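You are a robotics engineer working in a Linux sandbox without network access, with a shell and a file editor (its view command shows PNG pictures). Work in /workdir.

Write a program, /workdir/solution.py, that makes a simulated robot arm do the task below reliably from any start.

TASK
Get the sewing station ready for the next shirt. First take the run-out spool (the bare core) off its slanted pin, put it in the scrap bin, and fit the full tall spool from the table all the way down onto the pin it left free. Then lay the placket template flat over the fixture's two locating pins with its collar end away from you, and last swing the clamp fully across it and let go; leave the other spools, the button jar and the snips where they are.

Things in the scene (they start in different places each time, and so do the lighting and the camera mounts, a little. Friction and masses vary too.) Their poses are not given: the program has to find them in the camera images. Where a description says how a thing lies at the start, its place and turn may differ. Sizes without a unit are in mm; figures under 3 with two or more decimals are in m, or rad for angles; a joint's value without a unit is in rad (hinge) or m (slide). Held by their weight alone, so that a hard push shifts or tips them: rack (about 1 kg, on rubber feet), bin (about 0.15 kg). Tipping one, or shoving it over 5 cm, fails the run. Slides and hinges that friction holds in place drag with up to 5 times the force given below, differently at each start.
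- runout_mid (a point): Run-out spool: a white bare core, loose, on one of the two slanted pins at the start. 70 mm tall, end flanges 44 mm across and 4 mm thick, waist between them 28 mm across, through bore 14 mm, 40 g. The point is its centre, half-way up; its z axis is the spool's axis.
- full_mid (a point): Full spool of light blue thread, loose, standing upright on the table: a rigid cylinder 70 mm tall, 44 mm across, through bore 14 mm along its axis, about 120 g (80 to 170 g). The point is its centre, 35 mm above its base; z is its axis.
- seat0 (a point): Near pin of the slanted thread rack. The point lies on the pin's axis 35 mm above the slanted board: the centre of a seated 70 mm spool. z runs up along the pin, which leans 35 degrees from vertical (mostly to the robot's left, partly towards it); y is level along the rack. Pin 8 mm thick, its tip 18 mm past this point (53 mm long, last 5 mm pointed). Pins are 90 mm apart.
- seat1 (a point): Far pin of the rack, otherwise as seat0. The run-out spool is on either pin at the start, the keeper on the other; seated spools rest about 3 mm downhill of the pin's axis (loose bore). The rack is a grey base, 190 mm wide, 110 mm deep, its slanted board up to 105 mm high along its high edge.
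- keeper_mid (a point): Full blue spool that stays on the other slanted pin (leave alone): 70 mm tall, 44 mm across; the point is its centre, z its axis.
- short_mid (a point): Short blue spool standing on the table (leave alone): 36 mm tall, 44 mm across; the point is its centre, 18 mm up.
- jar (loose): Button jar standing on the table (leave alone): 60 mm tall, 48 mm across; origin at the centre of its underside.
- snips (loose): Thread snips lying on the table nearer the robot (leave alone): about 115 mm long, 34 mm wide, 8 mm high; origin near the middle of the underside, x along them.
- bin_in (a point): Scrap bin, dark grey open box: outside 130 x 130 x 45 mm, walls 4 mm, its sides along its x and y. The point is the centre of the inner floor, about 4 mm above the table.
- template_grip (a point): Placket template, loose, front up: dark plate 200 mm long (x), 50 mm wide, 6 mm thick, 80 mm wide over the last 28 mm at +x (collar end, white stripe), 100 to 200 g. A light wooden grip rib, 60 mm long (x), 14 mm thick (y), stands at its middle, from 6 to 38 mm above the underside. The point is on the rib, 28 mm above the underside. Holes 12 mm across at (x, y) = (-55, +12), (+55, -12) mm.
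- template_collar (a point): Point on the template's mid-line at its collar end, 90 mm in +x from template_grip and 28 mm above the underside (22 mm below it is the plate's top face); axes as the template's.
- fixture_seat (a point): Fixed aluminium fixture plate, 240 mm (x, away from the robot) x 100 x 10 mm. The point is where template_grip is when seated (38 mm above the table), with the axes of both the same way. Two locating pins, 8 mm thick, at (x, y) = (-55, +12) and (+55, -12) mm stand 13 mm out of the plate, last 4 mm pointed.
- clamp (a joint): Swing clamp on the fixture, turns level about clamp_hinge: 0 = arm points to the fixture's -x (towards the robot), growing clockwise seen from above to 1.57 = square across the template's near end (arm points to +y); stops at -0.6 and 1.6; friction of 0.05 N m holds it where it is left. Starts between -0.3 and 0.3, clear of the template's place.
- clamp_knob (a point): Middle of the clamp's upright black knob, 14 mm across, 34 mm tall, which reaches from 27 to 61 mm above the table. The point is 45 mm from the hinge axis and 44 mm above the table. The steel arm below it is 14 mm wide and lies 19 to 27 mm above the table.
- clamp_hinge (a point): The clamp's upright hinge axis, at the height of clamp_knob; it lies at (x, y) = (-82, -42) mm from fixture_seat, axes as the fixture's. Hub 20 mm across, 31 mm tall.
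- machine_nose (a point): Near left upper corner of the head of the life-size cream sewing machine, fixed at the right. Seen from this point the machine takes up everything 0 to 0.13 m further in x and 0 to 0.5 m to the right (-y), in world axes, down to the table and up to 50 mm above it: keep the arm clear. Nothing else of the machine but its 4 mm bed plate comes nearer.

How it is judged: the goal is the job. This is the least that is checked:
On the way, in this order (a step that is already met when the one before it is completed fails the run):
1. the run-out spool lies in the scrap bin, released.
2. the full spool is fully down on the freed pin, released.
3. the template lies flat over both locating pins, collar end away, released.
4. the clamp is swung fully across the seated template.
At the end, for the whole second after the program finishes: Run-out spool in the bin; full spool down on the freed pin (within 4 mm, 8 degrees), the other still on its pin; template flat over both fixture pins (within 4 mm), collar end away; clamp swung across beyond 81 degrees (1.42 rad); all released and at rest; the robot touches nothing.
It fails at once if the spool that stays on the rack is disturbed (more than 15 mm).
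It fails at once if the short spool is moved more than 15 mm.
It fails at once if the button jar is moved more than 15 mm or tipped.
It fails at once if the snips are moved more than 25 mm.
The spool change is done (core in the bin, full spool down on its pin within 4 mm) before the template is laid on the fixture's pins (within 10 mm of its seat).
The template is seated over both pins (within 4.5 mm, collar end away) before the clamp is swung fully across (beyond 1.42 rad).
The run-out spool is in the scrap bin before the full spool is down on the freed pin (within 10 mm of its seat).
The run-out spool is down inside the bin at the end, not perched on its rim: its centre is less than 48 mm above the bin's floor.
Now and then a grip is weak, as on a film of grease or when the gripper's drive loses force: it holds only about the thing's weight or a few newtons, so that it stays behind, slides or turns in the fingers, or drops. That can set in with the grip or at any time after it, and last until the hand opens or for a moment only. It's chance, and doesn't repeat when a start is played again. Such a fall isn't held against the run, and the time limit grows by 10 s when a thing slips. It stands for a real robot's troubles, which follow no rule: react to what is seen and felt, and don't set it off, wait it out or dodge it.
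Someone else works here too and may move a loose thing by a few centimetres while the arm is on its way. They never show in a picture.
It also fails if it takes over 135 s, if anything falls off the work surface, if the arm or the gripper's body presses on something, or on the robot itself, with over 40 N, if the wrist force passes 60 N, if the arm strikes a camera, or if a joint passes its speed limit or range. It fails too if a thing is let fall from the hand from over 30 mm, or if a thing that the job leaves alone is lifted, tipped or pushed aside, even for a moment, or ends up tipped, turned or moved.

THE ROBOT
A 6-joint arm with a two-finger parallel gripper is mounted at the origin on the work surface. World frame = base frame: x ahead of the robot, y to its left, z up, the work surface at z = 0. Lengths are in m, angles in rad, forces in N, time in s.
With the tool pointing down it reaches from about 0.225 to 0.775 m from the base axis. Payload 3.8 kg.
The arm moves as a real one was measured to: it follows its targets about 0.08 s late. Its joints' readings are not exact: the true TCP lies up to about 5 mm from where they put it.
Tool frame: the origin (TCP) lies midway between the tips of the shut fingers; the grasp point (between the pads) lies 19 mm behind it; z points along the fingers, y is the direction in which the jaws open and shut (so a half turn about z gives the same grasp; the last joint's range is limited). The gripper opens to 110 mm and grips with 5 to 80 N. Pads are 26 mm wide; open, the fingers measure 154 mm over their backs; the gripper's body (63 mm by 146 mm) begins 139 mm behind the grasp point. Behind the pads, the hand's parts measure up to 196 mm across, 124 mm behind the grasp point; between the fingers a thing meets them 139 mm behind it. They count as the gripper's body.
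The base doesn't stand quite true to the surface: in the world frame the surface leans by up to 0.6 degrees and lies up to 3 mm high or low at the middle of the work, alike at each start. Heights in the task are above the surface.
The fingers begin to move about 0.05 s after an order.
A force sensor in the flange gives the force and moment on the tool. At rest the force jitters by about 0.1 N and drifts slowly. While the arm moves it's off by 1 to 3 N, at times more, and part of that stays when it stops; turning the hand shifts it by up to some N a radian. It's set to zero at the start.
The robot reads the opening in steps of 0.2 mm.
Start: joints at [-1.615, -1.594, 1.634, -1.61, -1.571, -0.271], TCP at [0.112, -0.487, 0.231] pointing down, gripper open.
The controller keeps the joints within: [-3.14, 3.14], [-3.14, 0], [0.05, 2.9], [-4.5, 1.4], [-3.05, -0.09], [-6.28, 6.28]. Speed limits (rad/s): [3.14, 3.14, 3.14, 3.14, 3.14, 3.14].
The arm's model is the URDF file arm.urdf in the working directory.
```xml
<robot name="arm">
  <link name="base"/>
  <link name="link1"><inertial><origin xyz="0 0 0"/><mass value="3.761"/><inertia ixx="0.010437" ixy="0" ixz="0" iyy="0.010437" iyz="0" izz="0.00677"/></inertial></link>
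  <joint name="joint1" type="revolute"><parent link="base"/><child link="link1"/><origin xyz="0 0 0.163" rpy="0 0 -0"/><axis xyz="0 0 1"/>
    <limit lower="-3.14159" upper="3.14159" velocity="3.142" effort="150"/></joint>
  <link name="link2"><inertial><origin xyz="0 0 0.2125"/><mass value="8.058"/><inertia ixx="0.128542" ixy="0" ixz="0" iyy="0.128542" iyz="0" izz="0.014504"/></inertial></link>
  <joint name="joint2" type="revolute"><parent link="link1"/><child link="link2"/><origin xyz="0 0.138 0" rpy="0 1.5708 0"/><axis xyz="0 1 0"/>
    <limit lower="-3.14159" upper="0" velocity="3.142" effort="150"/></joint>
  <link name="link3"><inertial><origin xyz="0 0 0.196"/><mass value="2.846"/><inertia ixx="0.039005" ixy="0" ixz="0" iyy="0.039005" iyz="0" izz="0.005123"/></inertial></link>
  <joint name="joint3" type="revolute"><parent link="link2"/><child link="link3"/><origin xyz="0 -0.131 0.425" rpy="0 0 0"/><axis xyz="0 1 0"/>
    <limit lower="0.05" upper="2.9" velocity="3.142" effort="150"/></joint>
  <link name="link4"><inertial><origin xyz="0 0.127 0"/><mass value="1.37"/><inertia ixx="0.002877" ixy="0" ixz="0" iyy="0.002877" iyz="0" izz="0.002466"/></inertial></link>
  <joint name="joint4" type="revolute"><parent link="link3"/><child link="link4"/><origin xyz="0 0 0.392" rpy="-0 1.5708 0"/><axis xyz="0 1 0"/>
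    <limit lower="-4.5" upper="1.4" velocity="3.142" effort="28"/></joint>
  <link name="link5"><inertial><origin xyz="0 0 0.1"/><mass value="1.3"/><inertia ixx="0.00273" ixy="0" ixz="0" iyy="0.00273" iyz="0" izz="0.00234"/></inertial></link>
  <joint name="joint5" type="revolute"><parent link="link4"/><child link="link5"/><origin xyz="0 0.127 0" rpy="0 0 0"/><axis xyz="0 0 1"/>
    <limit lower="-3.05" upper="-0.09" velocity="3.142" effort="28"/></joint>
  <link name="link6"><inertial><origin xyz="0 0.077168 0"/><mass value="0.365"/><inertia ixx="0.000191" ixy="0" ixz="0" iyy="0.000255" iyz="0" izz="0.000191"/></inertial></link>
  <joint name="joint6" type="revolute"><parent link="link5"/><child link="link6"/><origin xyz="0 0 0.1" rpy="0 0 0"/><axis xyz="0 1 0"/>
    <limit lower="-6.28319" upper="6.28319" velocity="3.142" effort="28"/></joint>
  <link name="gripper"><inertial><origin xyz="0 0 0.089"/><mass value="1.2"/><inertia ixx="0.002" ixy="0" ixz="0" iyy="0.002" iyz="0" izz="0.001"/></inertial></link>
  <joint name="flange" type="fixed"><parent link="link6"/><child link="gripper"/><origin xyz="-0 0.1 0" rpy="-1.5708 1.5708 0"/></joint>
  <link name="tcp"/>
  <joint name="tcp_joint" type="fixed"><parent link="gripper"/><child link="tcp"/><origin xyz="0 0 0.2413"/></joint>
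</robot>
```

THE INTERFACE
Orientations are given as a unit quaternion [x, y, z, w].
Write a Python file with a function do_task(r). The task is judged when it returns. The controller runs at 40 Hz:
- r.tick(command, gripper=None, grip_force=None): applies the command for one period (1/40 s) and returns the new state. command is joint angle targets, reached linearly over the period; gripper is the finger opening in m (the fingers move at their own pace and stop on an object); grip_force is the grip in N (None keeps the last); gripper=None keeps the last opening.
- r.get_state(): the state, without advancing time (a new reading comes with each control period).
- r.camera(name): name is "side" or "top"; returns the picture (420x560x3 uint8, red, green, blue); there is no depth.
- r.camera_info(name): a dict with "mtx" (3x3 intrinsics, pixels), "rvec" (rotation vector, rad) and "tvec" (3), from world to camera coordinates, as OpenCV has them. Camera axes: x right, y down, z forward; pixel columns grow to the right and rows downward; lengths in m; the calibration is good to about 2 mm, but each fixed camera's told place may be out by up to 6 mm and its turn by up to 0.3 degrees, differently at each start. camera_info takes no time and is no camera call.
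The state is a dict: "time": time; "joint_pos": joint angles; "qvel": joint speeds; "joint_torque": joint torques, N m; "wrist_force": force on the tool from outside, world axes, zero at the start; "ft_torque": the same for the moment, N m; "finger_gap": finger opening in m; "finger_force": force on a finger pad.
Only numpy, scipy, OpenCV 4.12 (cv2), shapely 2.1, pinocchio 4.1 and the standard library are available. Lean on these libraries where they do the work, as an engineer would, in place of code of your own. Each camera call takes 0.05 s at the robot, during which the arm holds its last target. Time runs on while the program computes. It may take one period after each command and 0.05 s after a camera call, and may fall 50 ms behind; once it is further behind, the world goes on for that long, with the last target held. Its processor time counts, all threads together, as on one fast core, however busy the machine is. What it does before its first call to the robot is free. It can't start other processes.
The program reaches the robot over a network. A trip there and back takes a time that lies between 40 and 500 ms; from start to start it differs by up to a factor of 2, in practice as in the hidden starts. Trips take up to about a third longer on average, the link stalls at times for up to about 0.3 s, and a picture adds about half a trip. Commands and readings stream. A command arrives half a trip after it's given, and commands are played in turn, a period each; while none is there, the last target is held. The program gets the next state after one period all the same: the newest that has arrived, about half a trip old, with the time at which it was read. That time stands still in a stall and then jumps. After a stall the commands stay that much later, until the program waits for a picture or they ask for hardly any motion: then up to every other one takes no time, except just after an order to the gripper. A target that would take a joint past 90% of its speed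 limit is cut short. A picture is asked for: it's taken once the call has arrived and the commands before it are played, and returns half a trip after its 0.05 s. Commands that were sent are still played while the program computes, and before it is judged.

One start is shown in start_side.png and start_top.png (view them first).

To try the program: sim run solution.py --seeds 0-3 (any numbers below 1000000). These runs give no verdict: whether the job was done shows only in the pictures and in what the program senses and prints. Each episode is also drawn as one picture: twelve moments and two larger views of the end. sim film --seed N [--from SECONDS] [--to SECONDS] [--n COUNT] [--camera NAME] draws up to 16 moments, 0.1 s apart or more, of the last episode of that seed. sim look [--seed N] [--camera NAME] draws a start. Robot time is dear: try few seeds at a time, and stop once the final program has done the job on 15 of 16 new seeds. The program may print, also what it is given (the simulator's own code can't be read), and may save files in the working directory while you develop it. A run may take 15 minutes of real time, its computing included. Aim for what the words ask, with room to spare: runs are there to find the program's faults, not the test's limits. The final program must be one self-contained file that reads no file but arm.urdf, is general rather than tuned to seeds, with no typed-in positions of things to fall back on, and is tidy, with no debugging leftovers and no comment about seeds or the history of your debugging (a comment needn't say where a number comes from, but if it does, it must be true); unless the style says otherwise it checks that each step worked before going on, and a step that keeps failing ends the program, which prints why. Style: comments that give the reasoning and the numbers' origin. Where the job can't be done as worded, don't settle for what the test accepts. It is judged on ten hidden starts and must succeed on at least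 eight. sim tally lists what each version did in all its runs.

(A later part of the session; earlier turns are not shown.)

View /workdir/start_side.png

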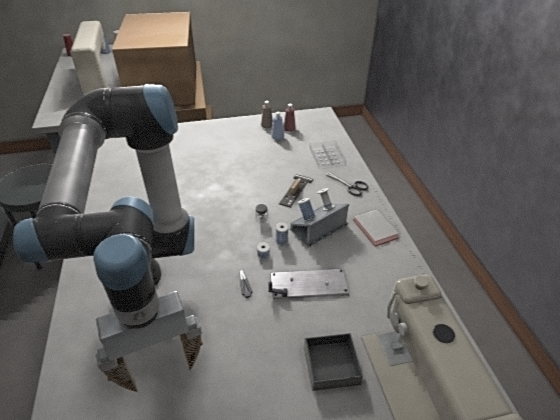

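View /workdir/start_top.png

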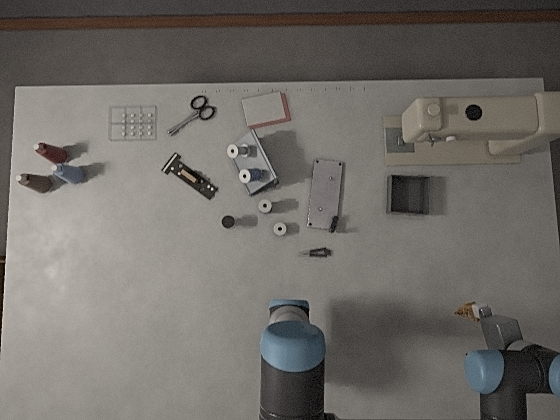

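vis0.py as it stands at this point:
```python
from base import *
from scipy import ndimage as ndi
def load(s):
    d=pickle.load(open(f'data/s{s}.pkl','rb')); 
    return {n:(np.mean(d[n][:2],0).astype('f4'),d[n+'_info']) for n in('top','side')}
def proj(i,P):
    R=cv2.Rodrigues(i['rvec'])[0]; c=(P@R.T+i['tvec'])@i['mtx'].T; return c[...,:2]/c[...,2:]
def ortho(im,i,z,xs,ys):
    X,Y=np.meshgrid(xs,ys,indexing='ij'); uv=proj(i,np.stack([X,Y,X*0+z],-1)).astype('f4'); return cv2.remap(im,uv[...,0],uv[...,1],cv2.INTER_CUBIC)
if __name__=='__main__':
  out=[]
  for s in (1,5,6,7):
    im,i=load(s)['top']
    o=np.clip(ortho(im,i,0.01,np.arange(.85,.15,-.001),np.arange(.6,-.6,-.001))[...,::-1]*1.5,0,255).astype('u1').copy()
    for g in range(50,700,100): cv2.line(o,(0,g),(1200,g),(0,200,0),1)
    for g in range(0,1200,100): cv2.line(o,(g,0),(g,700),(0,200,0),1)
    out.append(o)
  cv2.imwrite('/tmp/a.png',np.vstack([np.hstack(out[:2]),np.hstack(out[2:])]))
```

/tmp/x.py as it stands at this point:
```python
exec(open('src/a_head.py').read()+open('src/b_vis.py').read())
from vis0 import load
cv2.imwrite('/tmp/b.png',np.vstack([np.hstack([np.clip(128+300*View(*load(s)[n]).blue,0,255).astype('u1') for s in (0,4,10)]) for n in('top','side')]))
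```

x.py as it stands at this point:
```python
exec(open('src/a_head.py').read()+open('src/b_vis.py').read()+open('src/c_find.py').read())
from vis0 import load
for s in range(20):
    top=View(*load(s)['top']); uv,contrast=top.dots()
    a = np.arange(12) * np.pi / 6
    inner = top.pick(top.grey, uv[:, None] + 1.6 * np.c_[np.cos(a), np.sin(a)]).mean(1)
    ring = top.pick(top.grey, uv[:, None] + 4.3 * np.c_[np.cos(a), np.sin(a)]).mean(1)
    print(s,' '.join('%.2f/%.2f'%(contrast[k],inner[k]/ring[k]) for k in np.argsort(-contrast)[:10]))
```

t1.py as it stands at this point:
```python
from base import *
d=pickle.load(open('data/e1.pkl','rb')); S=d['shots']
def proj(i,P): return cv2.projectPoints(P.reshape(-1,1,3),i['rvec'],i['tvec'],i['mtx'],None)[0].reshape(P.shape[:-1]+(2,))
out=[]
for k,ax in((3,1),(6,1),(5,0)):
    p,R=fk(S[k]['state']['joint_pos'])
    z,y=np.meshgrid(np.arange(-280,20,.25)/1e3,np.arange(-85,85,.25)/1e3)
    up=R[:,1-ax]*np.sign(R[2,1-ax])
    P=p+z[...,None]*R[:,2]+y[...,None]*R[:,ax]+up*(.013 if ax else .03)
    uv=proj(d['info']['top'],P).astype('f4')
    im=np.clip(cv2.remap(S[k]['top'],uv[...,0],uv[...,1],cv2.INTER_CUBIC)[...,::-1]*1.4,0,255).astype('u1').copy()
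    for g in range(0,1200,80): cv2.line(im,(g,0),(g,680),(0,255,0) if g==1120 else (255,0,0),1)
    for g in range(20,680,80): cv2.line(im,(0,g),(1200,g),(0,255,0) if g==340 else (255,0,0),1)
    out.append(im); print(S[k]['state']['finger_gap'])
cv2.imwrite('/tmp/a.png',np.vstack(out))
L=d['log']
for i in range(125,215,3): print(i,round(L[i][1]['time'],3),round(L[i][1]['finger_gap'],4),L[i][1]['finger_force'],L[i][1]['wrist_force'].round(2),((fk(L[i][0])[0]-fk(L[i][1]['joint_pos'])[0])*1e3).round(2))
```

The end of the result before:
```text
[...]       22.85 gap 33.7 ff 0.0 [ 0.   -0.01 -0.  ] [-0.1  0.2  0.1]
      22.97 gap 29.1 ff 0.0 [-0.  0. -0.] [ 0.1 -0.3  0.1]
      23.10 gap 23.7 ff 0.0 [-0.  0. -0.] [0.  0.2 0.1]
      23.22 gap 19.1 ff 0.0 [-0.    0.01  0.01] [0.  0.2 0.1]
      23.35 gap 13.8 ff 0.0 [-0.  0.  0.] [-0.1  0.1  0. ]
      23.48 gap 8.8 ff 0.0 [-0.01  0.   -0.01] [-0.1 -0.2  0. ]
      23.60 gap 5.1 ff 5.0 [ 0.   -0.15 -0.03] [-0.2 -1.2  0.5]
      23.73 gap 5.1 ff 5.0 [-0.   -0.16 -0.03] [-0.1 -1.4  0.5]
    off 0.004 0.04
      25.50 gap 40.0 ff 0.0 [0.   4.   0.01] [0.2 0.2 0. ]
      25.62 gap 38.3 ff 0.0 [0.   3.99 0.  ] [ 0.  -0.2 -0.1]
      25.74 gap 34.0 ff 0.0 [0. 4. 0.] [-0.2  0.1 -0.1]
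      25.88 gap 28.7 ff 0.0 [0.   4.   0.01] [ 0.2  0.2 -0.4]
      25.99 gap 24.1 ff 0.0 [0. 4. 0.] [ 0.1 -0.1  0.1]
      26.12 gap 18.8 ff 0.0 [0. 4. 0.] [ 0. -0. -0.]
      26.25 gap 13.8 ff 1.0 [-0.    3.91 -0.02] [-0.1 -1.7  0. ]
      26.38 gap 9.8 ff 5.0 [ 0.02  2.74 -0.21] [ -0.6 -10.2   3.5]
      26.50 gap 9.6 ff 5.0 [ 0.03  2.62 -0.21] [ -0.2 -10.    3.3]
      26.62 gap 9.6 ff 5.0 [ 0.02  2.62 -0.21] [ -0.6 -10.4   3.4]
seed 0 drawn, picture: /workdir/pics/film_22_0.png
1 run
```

```bash
cd /workdir; cat > x.py <<'E'
exec(open('src/a_head.py').read()+open('src/b_vis.py').read()+open('src/c_find.py').read())
from vis0 import load
for s in range(20):
    top=View(*load(s)['top']); side=View(*load(s)['side'])
    cream=cv2.morphologyEx((cv2.GaussianBlur(top.blue,(0,0),1)<-.05).astype('u1'),cv2.MORPH_OPEN,np.ones((5,5),'u1'))
    v,u=np.nonzero(cream); P=top.lift(np.c_[u,v],0); k=(P[:,0]>.9)|(P[:,0]<.3); cream[v[k],u[k]]=0
    n,l,st,c=cv2.connectedComponentsWithStats(cream); i=1+st[1:,4].argmax(); v,u=np.nonzero(l==i); P=top.lift(np.c_[u,v],0)
    print(s,st[i,4],P[:,0].min().round(3),P[:,1].max().round(3),np.median(top.blue[l==i]).round(3))
    if s==0:
        out=[]
        for vw,cr in((top,np.s_[80:200,370:500]),(side,np.s_[250:370,340:470])):
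            im=cv2.resize(np.clip(vw.rgb[...,::-1]*1.4,0,255).astype('u1'),None,fx=6,fy=6,interpolation=cv2.INTER_CUBIC)
            for z in (0,.1,.2,.3):
                cv2.polylines(im,[(vw.project(np.array([[.8,-.35,z],[.63,-.35,z],[.63,-.6,z]]))*6+2.5).astype('i4')],False,(0,255,int(z*800)),1)
            out.append(im[cr[0].start*6:cr[0].stop*6,cr[1].start*6:cr[1].stop*6])
        cv2.imwrite('/tmp/a.png',np.hstack(out))
E
python x.py
```

View /tmp/a.png

```text
0 9123 0.64 -0.368 -0.069
1 9813 0.63 -0.353 -0.096
2 9509 0.644 -0.363 -0.098
3 8543 0.641 -0.372 -0.07
4 8961 0.63 -0.367 -0.078
5 9555 0.632 -0.366 -0.083
6 9928 0.637 -0.369 -0.097
7 9211 0.638 -0.367 -0.081
8 8644 0.637 -0.373 -0.07
9 8290 0.643 -0.372 -0.062
10 8766 0.634 -0.367 -0.072
11 8751 0.633 -0.368 -0.075
12 9706 0.633 -0.36 -0.092
13 9449 0.642 -0.363 -0.091
14 9636 0.635 -0.36 -0.095
15 9479 0.636 -0.361 -0.095
16 9351 0.632 -0.371 -0.081
17 9420 0.629 -0.357 -0.096
18 1577 0.645 -0.582 -0.059
19 8545 0.646 -0.362 -0.064
```

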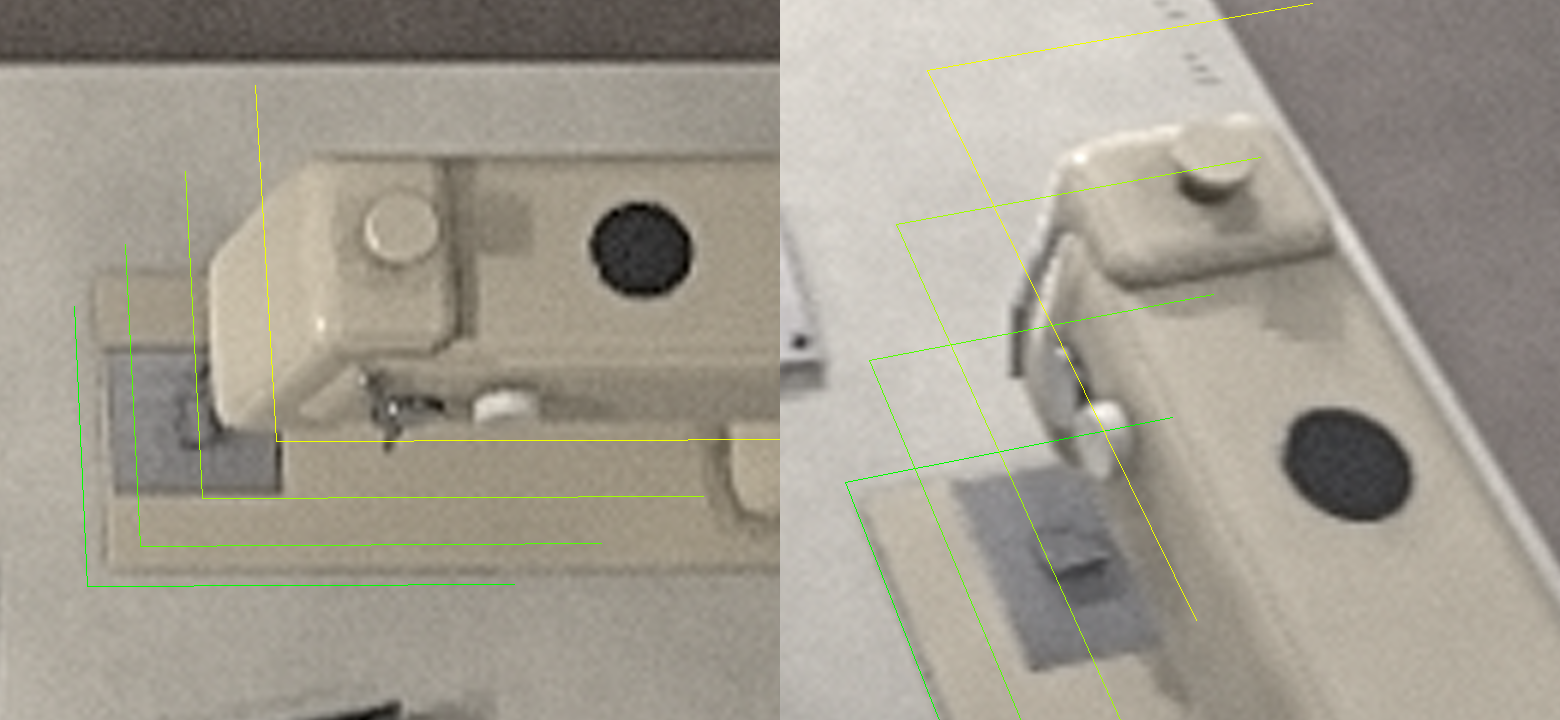

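```bash
cd /workdir; cat > src/a_head.py <<'E'
"""Sewing station: swap the run-out spool, lay the placket template, swing the clamp.

The top camera finds everything, but its told pose can put things 10 mm off and the joint
readings add up to 5 mm, while the two fits leave only 2 and 3 mm of play. So the last
millimetres come from touch: the fingers feel where the pins really are, and they centre
each thing before they carry it. Every thing is looked at again from close by just before
it is gripped, and every step is checked, and tried again if it has not worked.

"Seen" coordinates are the top camera's, with the table at z = 0. "Arm" coordinates are those
of the joint readings. Station.to_arm leads from the first to the second.
"""
import itertools
from dataclasses import dataclass

import cv2
import numpy as np
import pinocchio as pin
from scipy import ndimage

MM = 1e-3
PERIOD = 1 / 40
UP = np.array([0.0, 0.0, 1.0])
TRIES = 4                # per step; more would not fit into the 135 s anyway


class Failed(Exception):
    """The job cannot go on; the text says why."""


class Retry(Exception):
    """This try at a step has gone wrong, but another may work; the text says why."""


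# ---------------------------------------------------------------- geometry

def unit(v):
    return np.asarray(v, float) / np.linalg.norm(v)


def level(angle):
    return np.array([np.cos(angle), np.sin(angle), 0.0])


def turn(axis, angle):
    return pin.exp3(np.asarray(axis, float) * angle)


def wrap(angle):
    return (angle + np.pi) % (2 * np.pi) - np.pi


def grid(*axes):
    return np.stack(np.meshgrid(*axes, indexing="ij"), -1).reshape(-1, len(axes))


def at_height(p, z):
    return np.array([p[0], p[1], z])


def apart(a, b):
    """Level distance between points."""
    return np.linalg.norm((a - b)[..., :2], axis=-1)


def tool(fingers, jaws):
    """Tool orientation from the direction of the fingers and that of the jaws' travel."""
    return np.c_[np.cross(jaws, fingers), jaws, fingers]


@dataclass
class Flat:
    """Pose of a thing that lies level: the middle of its underside, and its turn about the vertical."""
    p: np.ndarray
    yaw: float

    def point(self, x, y, z):
        """Position of a point given in mm in the thing's own frame."""
        return self.p + turn(UP, self.yaw) @ np.array([x, y, z]) * MM


LEAN = np.radians(35)
RACK_TOP = 120 * MM      # height of a seated spool's upper face, from overlays on both cameras' pictures


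@dataclass
class Rack:
    """The thread rack, given by the middles of the upper faces of its two seated spools."""
    free: np.ndarray     # at the pin whose spool is changed
    kept: np.ndarray
    yaw: float

    @property
    def along(self):
        return level(self.yaw)

    @property
    def axis(self):
        return np.sin(LEAN) * level(self.yaw + np.pi / 2) + np.cos(LEAN) * UP

    @property
    def uphill(self):
        return np.cross(self.along, self.axis)

    def pin(self, height):
        """Point on the free pin's axis, `height` mm above the board. Spools rest 3 mm downhill of it."""
        return self.free + (3 * self.uphill + (height - 70) * self.axis) * MM


def knob_at(fixture, angle, z):
    """Point on the axis of the clamp's knob, z mm above the table."""
    return fixture.point(-82 - 45 * np.cos(angle), -42 + 45 * np.sin(angle), z)

E
cat > src/b_vis.py <<'E'

# ---------------------------------------------------------------- pictures

def within_reach(p):
    """The part of the table where the job's things can be: the arm's reach, plus half a template."""
    distance = np.hypot(p[..., 0], p[..., 1])
    return (p[..., 0] > 0.12) & (distance > 0.2) & (distance < 0.9)


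class View:
    """A camera picture with its calibration. A pixel covers about 3.4 mm of the table."""

    def __init__(self, image, info):
        self.rgb = np.asarray(image, np.float32)
        self.R = cv2.Rodrigues(np.asarray(info["rvec"], float))[0]
        self.K = np.asarray(info["mtx"], float)
        self.origin = -self.R.T @ np.ravel(info["tvec"])
        self.arm = np.zeros((0, 4))      # balls (x, y, z, radius) that cover the arm in this picture
        self.grey = self.rgb.mean(2)
        self.smooth = cv2.GaussianBlur(self.grey, (0, 0), 0.7)
        # Blue minus red, relative to the bare table, so that the tint of the light drops out.
        rgb = cv2.GaussianBlur(self.rgb, (0, 0), 0.8)
        self.blue = (rgb[..., 2] - rgb[..., 0]) / (rgb.mean(2) + 20)
        table = grid(np.arange(0.25, 0.75, 0.02), np.arange(-0.4, 0.5, 0.03), (0.0,))
        self.blue -= np.median(self.sample(self.blue, table))
        # Response to dark spots 2 to 4 pixels wide; on the logarithm it is the same in shade and light.
        self.log = np.log(self.grey + 10)
        self.spot = cv2.GaussianBlur(self.log, (0, 0), 2.5) - cv2.GaussianBlur(self.log, (0, 0), 0.9)

    def project(self, points):
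        c = (points - self.origin) @ (self.K @ self.R).T
        return c[..., :2] / c[..., 2:]

    def lift(self, uv, z):
        """The points at height z that are seen at the pixels uv."""
        uv = np.asarray(uv, float)
        ray = np.concatenate([uv, np.ones_like(uv[..., :1])], -1) @ np.linalg.inv(self.K @ self.R).T
        return self.origin + ray * (z - self.origin[2]) / ray[..., 2:]

    @staticmethod
    def pick(channel, uv):
        """Interpolated values at the pixels uv."""
        maps = np.asarray(uv, np.float32)
        if not maps.size:
            return np.zeros(maps.shape[:-1], np.float32)
        rows = maps.reshape(-1, maps.shape[-2] if maps.ndim > 1 else 1, 2)
        values = cv2.remap(channel, rows, None, cv2.INTER_LINEAR, borderMode=cv2.BORDER_REPLICATE)
        return values.reshape(maps.shape[:-1])

    def sample(self, channel, points):
        return self.pick(channel, self.project(points))

    def hidden(self, points, balls=None):
        """For each point: does its line of sight pass through one of the balls?"""
        balls = self.arm if balls is None else balls
        rays = np.atleast_2d(points) - self.origin
        rays = rays / np.linalg.norm(rays, axis=1, keepdims=True)
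        centres = balls[:, :3] - self.origin
        miss = (centres ** 2).sum(1) - (rays @ centres.T) ** 2
        return (miss < balls[:, 3] ** 2).any(1)

    def dots(self):
        """Dark dots with light all round them (bores, screws): pixels and contrast, strongest first."""
        s = self.spot
        peak = (s == cv2.dilate(s, np.ones((5, 5)))) & (s > 0.15)
        v, u = np.array(np.nonzero(peak[1:-1, 1:-1])) + 1
        # A parabola through each peak and its neighbours places it between pixels.
        du = (s[v, u - 1] - s[v, u + 1]) / (2 * (s[v, u - 1] - 2 * s[v, u] + s[v, u + 1]) - 1e-9)
        dv = (s[v - 1, u] - s[v + 1, u]) / (2 * (s[v - 1, u] - 2 * s[v, u] + s[v + 1, u]) - 1e-9)
        uv = np.c_[u + du, v + dv]
        a = np.arange(16) * np.pi / 8
        ring = self.pick(self.grey, uv[:, None] + 4.3 * np.c_[np.cos(a), np.sin(a)])   # mid-flange on a spool
        contrast = (np.sort(ring, 1)[:, 1] - self.pick(self.smooth, uv)) / (ring.mean(1) + 1)
        points = self.lift(uv, 0.0)
        keep = np.flatnonzero(within_reach(points) & (contrast > 0.1) & ~self.hidden(points))
        keep = keep[np.argsort(-contrast[keep])]
        return uv[keep], contrast[keep]

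    def peaks(self, strength, z, count):
        """The `count` highest local maxima of an image that are off the arm, as points at height z."""
        v, u = np.nonzero(strength == cv2.dilate(strength, np.ones((9, 9))))
        points = self.lift(np.c_[u, v], z)
        keep = within_reach(points) & ~self.hidden(points)
        return points[keep][np.argsort(-strength[v, u][keep])[:count]]

    def darkness(self, sigma):
        """How much darker a patch of this size (in pixels) is than its surroundings."""
        return cv2.blur(self.log, (int(8 * sigma) | 1,) * 2) - cv2.GaussianBlur(self.log, (0, 0), sigma)


class Pattern:
    """Points (mm) on and around a thing, each with the relative brightness it should have.

    The points have their true heights, so parallax is accounted for. The score is a
    normalised correlation, which does not depend on the exposure.
    """

    def __init__(self, points, values):
        self.points = np.asarray(points, float) * MM
        self.values = np.asarray(values, np.float32)

    def score(self, view, poses, z, stride=1):
        pts, want = self.points[::stride], self.values[::stride]
        c, s = np.cos(poses[:, 2:]), np.sin(poses[:, 2:])
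        world = np.stack([poses[:, :1] + c * pts[:, 0] - s * pts[:, 1],
                          poses[:, 1:2] + s * pts[:, 0] + c * pts[:, 1],
                          np.broadcast_to(z + pts[:, 2], (len(poses), len(pts)))], -1)
        seen = view.sample(view.smooth, world)
        seen -= seen.mean(1, keepdims=True)
        # The added 5 grey levels of noise keep a blank patch from scoring by chance.
        return seen @ unit(want - want.mean()) / np.sqrt((seen ** 2).sum(1) + 5 ** 2 * len(pts))

    def fit(self, view, starts, z=0.0, step=(4 * MM, 4 * MM, 0.08), keep=2):
        """Climbs from the best few of the starts (x, y, yaw); returns the best pose and its score."""
        coarse = self.score(view, starts, z, stride=len(self.points) // 200 | 1)
        best = (None, -1.0)
        for pose in starts[np.argsort(-coarse)[:keep]]:
            moves = grid(*[(0, -s, s) if s else (0,) for s in step])
            for _ in range(16):
                scores = self.score(view, pose + moves, z)
                k = scores.argmax()
                pose = pose + moves[k]
                if k == 0:
                    moves = moves / 2
                    if np.abs(moves).max() < max(step) / 20:
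                        break
            if scores[k] > best[1]:
                best = (Flat(at_height(pose, z), wrap(pose[2])), float(scores[k]))
        return best


def template_pattern():
    """Dark plate on a lighter ground. The stripe and the white dots were measured in the top pictures."""
    x, y = grid(np.arange(-108, 109, 3), np.arange(-49.5, 50, 3)).T

    def plate(margin):
        return (abs(x) < 100 + margin) & ((abs(y) < 25 + margin) | ((x > 72 - margin) & (abs(y) < 40 + margin)))

    value = np.where(plate(0), 0.0, 1.0)
    value[plate(-2) & (abs(x - 90) < 4)] = 1.3
    for cx, cy in ((70, 13), (40, 13), (-40, -11), (-70, -11), (-85, -11)):
        value[np.hypot(x - cx, y - cy) < 4.5] = 1.3
    use = plate(9) & ~((abs(x) < 38) & (abs(y) < 20))      # the rib may hide the plate beside it
    rib = grid(np.arange(-27, 28, 3), (-3, 0, 3), (38,))
    return Pattern(np.r_[np.c_[x, y, 0 * x + 6][use], rib], np.r_[value[use], np.ones(len(rib))])


def bin_pattern():
    """Dark square. The middle is left out, because the core may be in it."""
    x, y = grid(np.arange(-78, 79, 4), np.arange(-78, 79, 4)).T
    edge = np.maximum(abs(x), abs(y))
    return Pattern(np.c_[x, y, 0 * x + 35][edge > 44], edge[edge > 44] > 66)


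def jar_pattern():
    """Dark round lid."""
    x, y = grid(np.arange(-30, 31, 2.5), np.arange(-30, 31, 2.5)).T
    r = np.hypot(x, y)
    return Pattern(np.c_[x, y, 0 * x + 60][r < 30], r[r < 30] > 21)


TEMPLATE, BIN, JAR = template_pattern(), bin_pattern(), jar_pattern()
MATCH = 0.55             # true matches score 0.7 to 0.9, other things under 0.4
SCREWS = np.array([[110, 40], [110, -40], [-110, 40]]) * MM   # measured in the pictures; the clamp hides the fourth
E
cat > src/c_find.py <<'E'


def starts_around(points, yaws, spread):
    return np.concatenate([grid(p[0] + spread, p[1] + spread, yaws) for p in points])


def find_template(top, z=0.0):
    """The template on a ground at height z, or None. The search starts from its orange rib."""
    wood = cv2.GaussianBlur(-top.blue * top.smooth, (0, 0), 1.5)
    yaws = np.arange(0, 2 * np.pi, 0.14)
    for rib in top.peaks(wood, z + 38 * MM, 10):
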